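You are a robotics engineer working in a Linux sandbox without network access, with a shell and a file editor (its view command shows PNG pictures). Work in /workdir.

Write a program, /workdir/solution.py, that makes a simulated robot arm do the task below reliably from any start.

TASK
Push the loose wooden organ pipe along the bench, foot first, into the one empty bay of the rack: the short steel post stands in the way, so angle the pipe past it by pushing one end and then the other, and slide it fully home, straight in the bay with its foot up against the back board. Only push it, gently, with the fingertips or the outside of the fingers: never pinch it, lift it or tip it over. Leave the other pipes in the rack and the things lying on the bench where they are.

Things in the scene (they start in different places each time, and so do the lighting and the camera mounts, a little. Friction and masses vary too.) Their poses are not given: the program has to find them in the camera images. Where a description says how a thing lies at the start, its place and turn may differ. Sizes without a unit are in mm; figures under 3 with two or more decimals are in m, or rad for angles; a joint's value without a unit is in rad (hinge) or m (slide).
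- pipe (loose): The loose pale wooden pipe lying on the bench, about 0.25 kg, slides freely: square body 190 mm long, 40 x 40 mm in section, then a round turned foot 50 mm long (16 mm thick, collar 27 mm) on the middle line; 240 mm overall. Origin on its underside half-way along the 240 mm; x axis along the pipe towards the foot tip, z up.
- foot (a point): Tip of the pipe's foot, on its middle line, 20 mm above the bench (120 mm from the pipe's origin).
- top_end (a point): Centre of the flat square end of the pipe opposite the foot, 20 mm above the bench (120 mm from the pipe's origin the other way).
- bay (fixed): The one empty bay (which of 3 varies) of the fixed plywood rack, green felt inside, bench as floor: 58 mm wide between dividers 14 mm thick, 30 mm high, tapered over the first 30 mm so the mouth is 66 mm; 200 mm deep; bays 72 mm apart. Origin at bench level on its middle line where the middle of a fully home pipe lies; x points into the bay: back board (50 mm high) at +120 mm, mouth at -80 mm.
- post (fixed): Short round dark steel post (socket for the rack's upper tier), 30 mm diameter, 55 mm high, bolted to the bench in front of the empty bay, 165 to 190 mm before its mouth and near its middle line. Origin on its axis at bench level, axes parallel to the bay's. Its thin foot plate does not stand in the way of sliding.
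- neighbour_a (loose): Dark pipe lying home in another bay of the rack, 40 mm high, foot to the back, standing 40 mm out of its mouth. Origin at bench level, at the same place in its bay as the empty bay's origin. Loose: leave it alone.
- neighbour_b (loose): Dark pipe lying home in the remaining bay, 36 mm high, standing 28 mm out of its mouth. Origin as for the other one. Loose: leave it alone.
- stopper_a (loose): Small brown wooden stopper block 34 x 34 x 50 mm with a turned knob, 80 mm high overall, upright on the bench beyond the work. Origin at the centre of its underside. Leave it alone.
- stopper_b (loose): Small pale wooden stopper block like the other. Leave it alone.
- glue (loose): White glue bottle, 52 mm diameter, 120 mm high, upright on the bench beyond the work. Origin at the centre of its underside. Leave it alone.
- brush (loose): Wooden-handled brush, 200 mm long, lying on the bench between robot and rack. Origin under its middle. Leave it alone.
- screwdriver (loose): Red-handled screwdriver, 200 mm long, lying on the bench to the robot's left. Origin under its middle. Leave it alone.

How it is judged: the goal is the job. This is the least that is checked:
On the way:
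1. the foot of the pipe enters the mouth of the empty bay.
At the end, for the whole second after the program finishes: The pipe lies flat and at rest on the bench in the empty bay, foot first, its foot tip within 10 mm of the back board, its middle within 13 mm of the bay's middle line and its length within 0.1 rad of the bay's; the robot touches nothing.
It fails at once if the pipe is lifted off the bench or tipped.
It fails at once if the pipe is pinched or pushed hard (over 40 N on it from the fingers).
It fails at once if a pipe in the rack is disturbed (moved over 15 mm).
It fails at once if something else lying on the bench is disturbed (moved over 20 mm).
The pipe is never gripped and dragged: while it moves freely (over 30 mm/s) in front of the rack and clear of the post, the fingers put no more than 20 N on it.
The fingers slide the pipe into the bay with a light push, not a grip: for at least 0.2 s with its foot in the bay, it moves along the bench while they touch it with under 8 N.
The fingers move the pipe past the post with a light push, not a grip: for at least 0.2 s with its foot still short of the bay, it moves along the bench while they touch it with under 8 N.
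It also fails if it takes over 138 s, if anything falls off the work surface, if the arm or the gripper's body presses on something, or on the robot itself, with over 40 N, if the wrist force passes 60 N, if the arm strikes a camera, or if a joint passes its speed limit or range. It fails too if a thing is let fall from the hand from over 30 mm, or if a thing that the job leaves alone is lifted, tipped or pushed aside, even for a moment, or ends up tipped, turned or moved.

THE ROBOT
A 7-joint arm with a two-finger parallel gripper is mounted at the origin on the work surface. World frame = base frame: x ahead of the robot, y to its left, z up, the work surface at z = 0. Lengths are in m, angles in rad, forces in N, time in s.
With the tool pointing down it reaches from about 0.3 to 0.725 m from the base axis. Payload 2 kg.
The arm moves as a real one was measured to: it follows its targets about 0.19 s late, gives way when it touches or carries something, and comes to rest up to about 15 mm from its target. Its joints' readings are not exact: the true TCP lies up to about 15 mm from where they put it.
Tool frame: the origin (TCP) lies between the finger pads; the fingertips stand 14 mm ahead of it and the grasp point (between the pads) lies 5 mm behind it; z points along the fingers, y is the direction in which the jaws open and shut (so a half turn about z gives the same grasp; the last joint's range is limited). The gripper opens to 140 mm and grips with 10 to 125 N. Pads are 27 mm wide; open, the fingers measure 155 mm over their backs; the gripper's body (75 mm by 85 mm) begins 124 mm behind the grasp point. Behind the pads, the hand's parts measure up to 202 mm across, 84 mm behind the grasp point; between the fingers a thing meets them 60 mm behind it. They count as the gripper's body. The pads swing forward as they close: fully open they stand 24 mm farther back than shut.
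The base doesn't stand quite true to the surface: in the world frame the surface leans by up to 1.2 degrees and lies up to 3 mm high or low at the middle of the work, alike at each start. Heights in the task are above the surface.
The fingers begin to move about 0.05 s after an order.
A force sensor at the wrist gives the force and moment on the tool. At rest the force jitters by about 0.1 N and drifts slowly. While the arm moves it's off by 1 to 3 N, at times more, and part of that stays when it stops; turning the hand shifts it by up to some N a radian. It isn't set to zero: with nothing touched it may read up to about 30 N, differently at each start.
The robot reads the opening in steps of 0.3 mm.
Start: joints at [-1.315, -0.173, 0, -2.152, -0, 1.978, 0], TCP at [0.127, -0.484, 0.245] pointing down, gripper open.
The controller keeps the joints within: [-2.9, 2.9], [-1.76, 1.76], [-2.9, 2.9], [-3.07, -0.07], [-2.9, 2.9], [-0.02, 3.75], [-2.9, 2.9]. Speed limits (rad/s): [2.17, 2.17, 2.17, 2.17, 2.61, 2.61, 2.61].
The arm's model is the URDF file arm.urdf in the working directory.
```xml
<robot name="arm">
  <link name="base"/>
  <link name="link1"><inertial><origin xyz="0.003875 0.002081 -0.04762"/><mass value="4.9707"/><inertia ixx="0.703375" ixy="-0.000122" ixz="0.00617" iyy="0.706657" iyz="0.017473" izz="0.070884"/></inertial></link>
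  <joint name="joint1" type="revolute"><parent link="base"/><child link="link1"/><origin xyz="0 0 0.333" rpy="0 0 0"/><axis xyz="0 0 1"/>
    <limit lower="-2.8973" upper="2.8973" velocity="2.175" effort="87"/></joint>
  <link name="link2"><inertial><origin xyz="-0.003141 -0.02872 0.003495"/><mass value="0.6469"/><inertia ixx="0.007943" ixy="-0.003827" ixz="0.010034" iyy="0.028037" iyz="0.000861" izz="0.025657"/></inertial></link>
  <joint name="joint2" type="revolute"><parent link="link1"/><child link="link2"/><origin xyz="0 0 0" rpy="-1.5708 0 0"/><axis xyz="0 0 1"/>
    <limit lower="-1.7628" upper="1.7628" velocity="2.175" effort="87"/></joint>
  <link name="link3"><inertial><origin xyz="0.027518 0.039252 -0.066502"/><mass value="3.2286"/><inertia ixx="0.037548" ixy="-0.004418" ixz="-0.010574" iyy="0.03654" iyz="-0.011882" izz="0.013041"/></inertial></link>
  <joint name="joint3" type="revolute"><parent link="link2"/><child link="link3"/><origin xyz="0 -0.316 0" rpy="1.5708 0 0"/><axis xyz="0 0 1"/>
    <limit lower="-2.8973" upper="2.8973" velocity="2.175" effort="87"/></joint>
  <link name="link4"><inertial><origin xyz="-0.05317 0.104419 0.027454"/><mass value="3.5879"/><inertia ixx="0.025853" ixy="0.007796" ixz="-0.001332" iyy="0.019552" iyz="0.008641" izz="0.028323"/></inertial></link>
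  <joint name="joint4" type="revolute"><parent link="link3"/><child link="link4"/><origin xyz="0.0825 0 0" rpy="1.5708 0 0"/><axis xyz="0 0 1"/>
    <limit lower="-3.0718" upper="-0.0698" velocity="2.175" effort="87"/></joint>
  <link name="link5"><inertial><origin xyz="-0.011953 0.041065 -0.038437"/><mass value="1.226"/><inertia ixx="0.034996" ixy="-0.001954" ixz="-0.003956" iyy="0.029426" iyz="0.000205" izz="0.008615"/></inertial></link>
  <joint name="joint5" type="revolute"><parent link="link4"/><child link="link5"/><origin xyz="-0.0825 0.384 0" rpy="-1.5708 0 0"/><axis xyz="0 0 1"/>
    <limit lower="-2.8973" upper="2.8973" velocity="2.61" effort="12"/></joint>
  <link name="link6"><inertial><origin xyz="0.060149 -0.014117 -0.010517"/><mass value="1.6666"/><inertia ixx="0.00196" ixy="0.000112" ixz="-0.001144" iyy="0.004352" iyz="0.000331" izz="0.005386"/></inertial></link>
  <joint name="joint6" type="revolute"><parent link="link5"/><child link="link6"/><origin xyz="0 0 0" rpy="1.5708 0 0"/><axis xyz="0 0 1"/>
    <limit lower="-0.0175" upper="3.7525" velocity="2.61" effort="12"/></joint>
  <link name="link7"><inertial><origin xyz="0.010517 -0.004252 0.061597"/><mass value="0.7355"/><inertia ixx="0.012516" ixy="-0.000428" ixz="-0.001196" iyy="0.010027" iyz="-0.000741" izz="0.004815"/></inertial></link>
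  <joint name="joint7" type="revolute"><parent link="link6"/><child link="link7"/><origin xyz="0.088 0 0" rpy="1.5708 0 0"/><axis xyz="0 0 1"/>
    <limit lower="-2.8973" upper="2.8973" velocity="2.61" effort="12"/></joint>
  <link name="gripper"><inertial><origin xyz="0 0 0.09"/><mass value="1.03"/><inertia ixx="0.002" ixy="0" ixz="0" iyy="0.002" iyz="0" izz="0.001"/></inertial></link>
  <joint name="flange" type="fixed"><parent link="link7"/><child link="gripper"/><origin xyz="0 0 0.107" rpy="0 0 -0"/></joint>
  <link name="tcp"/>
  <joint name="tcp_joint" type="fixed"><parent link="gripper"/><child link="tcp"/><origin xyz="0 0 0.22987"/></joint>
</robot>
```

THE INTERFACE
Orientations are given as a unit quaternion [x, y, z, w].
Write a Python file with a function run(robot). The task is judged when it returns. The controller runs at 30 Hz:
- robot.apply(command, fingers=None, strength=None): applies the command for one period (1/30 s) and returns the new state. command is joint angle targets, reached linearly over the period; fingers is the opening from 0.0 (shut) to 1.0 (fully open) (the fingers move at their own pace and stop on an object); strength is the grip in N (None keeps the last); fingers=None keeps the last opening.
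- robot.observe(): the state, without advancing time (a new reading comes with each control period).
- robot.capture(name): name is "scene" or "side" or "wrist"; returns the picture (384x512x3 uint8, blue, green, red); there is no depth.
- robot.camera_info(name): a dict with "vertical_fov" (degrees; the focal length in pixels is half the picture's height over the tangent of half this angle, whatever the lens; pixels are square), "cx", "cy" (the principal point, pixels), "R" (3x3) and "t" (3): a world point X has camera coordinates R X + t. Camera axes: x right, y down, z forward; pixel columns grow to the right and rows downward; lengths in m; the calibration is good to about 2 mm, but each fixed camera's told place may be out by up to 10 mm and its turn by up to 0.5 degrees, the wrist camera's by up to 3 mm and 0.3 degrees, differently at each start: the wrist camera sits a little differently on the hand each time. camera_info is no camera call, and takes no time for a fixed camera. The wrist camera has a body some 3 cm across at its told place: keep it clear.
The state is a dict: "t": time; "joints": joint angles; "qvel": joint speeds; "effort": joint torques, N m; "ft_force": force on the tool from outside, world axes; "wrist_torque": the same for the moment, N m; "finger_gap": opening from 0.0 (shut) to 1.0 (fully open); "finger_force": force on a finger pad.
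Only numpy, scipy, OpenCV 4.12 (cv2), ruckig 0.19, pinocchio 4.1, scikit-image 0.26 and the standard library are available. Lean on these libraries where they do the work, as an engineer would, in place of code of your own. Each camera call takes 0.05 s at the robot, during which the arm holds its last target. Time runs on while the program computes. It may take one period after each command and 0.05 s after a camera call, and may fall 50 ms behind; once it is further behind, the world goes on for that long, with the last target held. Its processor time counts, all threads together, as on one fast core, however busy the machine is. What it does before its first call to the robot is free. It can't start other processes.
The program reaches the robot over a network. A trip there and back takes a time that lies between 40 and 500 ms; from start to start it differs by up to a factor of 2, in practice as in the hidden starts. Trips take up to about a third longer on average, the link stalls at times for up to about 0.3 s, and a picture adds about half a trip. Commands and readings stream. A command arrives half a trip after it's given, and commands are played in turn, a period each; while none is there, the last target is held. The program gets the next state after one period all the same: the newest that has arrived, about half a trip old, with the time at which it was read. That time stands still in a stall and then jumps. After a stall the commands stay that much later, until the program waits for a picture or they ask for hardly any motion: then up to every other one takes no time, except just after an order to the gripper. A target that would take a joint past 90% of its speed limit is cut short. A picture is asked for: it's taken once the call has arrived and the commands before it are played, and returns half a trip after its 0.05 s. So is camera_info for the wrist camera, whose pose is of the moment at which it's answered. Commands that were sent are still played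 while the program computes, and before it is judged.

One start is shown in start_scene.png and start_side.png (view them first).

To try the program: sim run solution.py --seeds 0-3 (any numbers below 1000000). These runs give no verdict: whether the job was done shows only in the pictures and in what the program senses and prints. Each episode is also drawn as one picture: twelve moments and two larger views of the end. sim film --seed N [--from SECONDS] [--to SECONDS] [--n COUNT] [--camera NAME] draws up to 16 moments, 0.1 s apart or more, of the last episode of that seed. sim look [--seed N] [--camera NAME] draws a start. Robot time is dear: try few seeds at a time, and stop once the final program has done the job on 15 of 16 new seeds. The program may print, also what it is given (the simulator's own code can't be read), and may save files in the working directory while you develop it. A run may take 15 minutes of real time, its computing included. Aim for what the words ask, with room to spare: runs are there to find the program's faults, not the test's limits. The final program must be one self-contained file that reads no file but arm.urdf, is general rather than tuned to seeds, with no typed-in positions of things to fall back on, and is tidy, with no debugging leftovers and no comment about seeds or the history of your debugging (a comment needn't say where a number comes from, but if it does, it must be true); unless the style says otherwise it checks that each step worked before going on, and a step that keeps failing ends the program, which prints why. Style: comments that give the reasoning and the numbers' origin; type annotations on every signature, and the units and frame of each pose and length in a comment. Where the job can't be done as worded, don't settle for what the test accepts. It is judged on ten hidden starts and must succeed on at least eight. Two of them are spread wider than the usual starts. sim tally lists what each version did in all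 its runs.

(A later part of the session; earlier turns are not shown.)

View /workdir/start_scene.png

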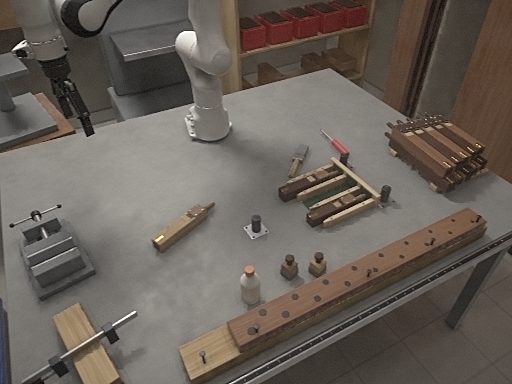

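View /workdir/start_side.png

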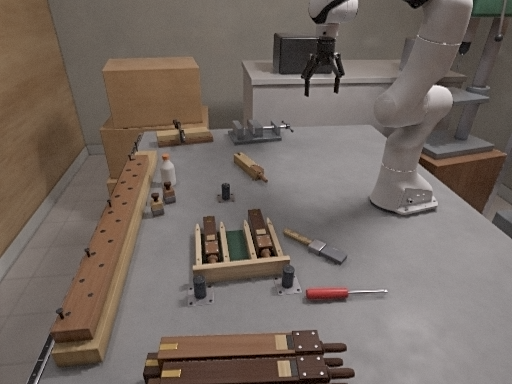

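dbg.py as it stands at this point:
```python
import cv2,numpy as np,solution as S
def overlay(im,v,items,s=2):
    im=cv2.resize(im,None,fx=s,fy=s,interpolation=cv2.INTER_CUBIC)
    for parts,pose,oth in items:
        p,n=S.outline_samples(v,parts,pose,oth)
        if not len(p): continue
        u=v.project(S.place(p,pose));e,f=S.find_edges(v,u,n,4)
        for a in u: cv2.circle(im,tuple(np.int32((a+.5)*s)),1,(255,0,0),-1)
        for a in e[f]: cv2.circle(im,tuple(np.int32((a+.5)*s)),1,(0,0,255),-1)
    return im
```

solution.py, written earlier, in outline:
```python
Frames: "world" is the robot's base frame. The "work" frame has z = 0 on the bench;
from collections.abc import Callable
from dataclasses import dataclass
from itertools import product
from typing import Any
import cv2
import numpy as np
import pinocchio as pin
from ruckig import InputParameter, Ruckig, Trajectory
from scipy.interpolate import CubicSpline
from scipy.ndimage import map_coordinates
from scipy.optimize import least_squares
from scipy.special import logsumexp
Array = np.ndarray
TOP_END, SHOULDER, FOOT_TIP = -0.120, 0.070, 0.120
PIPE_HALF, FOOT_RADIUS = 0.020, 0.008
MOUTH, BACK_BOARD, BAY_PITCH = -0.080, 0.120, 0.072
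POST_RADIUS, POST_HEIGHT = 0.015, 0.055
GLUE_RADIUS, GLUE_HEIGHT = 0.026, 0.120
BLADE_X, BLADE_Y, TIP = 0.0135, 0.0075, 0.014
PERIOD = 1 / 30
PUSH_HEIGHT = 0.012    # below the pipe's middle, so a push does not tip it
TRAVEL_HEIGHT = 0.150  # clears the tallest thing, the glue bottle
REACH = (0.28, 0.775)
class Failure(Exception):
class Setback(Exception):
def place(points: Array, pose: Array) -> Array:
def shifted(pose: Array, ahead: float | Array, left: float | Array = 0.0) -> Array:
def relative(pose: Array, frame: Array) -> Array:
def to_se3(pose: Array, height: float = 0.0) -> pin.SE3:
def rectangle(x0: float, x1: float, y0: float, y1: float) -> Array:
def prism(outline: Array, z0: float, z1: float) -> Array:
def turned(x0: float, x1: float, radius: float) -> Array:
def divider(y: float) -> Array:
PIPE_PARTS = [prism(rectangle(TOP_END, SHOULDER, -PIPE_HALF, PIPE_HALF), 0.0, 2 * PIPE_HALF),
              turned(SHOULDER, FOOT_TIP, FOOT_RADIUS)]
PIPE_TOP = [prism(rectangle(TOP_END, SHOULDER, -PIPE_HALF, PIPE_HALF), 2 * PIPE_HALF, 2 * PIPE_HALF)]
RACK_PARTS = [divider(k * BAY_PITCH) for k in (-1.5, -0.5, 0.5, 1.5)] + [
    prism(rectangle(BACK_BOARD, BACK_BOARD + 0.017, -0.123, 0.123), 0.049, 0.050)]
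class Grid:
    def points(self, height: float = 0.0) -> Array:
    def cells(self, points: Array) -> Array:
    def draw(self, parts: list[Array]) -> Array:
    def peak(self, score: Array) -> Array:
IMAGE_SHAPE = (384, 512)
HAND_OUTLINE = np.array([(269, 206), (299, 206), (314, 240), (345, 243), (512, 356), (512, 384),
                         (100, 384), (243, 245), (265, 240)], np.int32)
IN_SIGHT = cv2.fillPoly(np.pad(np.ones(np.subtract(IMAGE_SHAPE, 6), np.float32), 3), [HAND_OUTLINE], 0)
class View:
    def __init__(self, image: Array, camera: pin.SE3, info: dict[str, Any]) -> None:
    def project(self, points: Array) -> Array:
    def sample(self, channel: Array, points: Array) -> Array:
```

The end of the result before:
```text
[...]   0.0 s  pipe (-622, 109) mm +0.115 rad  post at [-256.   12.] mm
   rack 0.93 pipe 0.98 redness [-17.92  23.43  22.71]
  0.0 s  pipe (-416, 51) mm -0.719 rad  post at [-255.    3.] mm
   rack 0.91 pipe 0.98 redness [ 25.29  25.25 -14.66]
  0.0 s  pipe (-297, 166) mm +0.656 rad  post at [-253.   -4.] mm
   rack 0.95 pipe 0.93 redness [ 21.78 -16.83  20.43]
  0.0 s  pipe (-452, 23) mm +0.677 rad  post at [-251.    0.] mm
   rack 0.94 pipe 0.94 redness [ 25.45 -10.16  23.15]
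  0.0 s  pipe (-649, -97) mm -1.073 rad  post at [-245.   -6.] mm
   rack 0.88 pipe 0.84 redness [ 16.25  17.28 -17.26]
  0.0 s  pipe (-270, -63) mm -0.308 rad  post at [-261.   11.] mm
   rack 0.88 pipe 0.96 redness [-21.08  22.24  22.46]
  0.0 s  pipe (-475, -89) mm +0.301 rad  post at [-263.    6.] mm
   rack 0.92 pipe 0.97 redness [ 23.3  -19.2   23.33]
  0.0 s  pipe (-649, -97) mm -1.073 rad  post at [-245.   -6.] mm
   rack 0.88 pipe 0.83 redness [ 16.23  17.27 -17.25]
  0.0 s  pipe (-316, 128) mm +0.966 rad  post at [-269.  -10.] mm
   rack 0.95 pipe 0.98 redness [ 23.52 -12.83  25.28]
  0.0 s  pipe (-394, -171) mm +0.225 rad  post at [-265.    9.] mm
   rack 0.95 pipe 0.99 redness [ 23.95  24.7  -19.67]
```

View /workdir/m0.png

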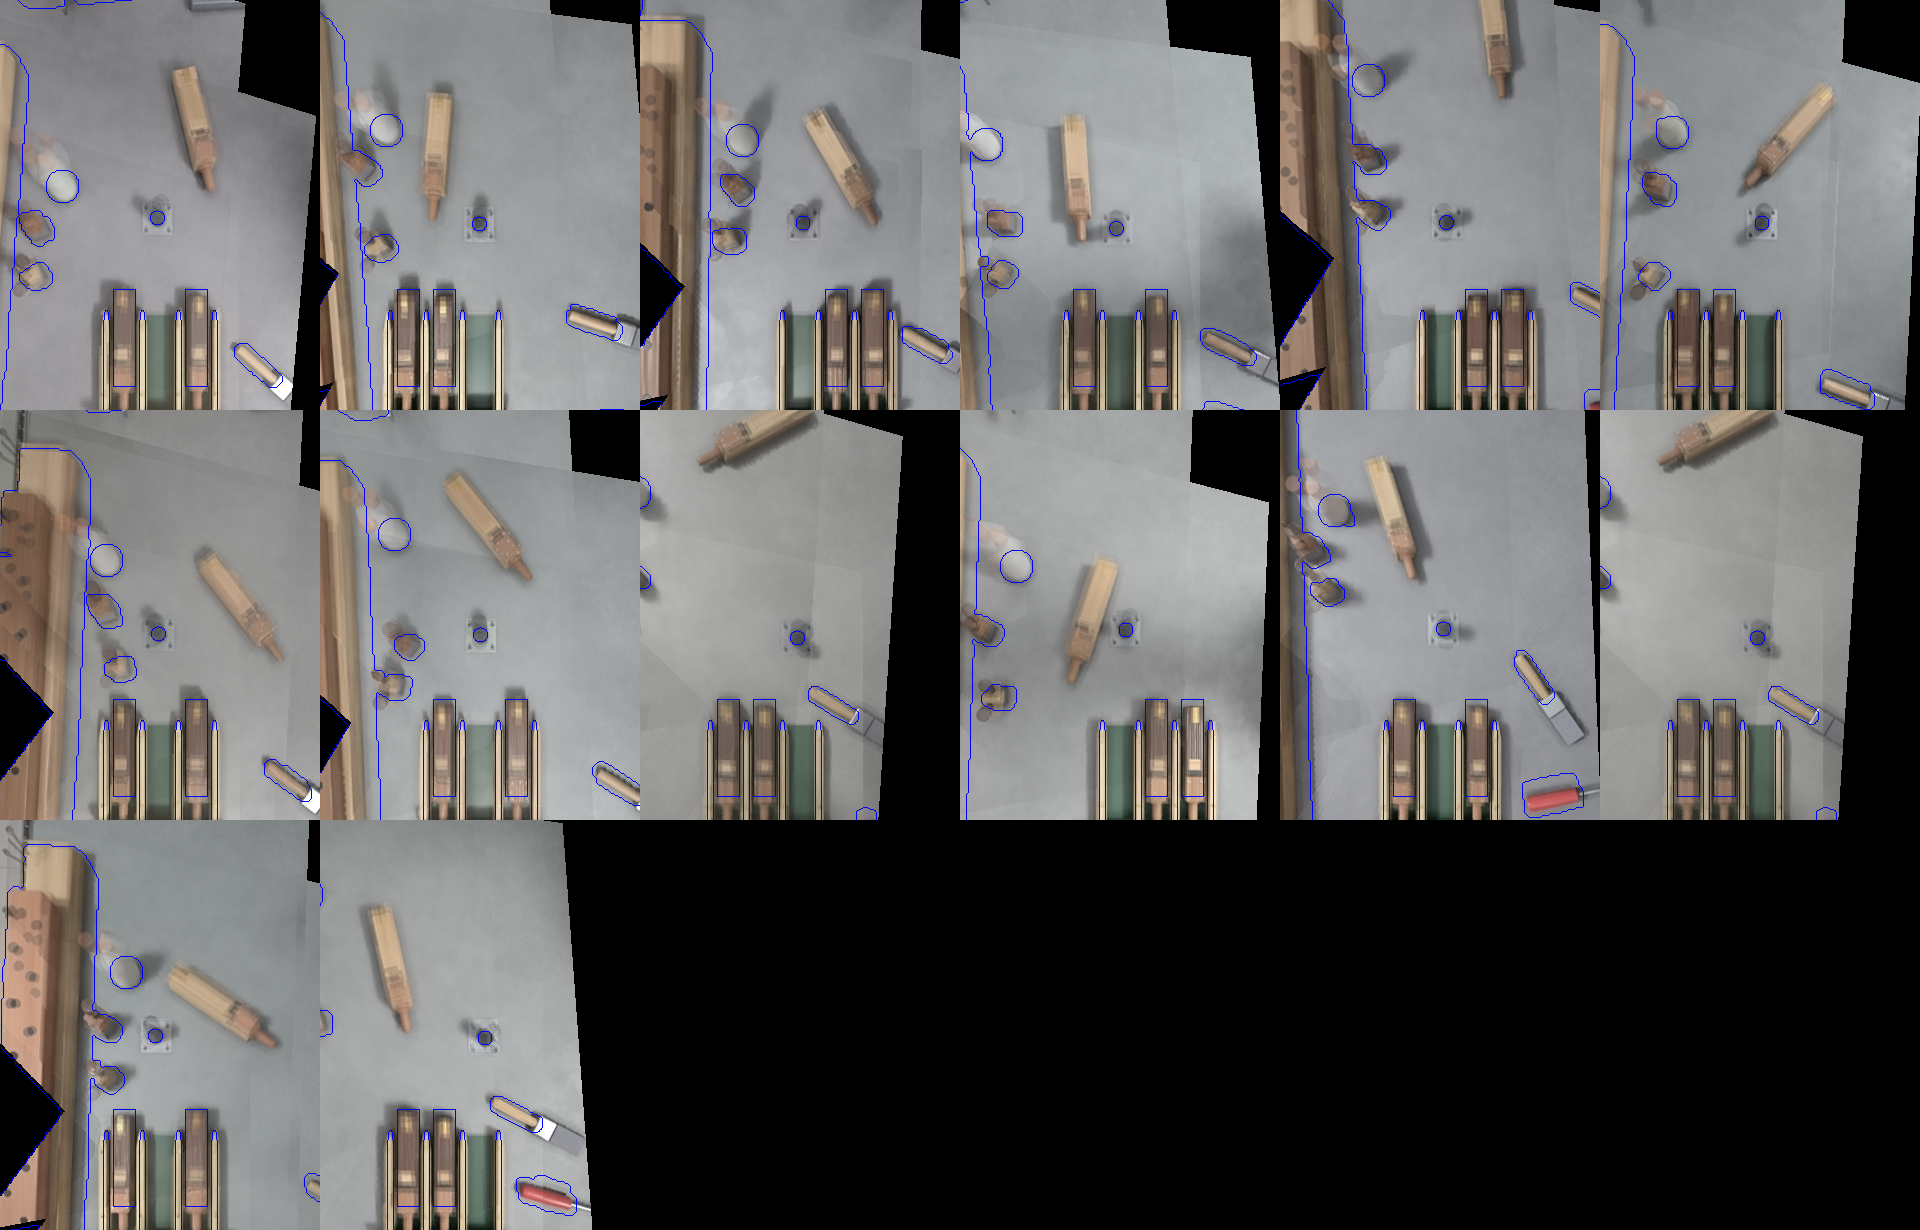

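```bash
cd /workdir; cat > t7.py <<'E'
import pickle,glob,numpy as np,cv2,pinocchio as pin
from solution import *
from dbg import overlay
F=sorted(glob.glob('d/run*'));R=[]
def mk(w): return View(w['im'],pin.SE3(np.linalg.inv(fr)@w['cam']),w['lens'])
for f in (F[-1],F[-3]):
    L=pickle.load(open(f,'rb'));V=L['views'];fr=V[-1]['frame'];g=Grid((-.22,-.04),(-.04,.15),.0005);row=[]
    for w in (V[5],V[-3],V[-2],V[-1]):
        im=cv2.remap(w['im'],mk(w).project(g.points(.01)).astype(np.float32),None,1);cv2.line(im,(120,0),(120,400),(0,0,255));cv2.line(im,(0,200),(400,200),(0,0,255));row.append(im)
    R.append(cv2.resize(np.hstack(row),(2048,485)))
row=[]
for f,k in ((F[9],-1),(F[11],-2)):
    L=pickle.load(open(f,'rb'));fr=L['views'][-1]['frame'];w=[w for w in L['views'] if w['pose'][2]<.05 and 'pipe' in w][k];off=-L['rack'][1]
    oth=[place(x,L['rack']) for x in RACK_PARTS]+[place(PIPE_PARTS[0],shifted(L['rack'],0,y)) for y in BAY_PITCH*np.array([-1,0,1]) if y!=off]
    v=mk(w);row.append(np.vstack([overlay(im,v,[(PIPE_PARTS,w['pipe'],oth),(PIPE_TOP,w['pipe'],oth)],4)[720:1120,1024:] for im in (w['im'],cv2.cvtColor(np.clip(v.yellow*4+60,0,255).astype(np.uint8),8))]))
cv2.imwrite('m0.png',np.vstack(R+[np.hstack(row)]))
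E
python3 t7.py
```

View /workdir/m0.png

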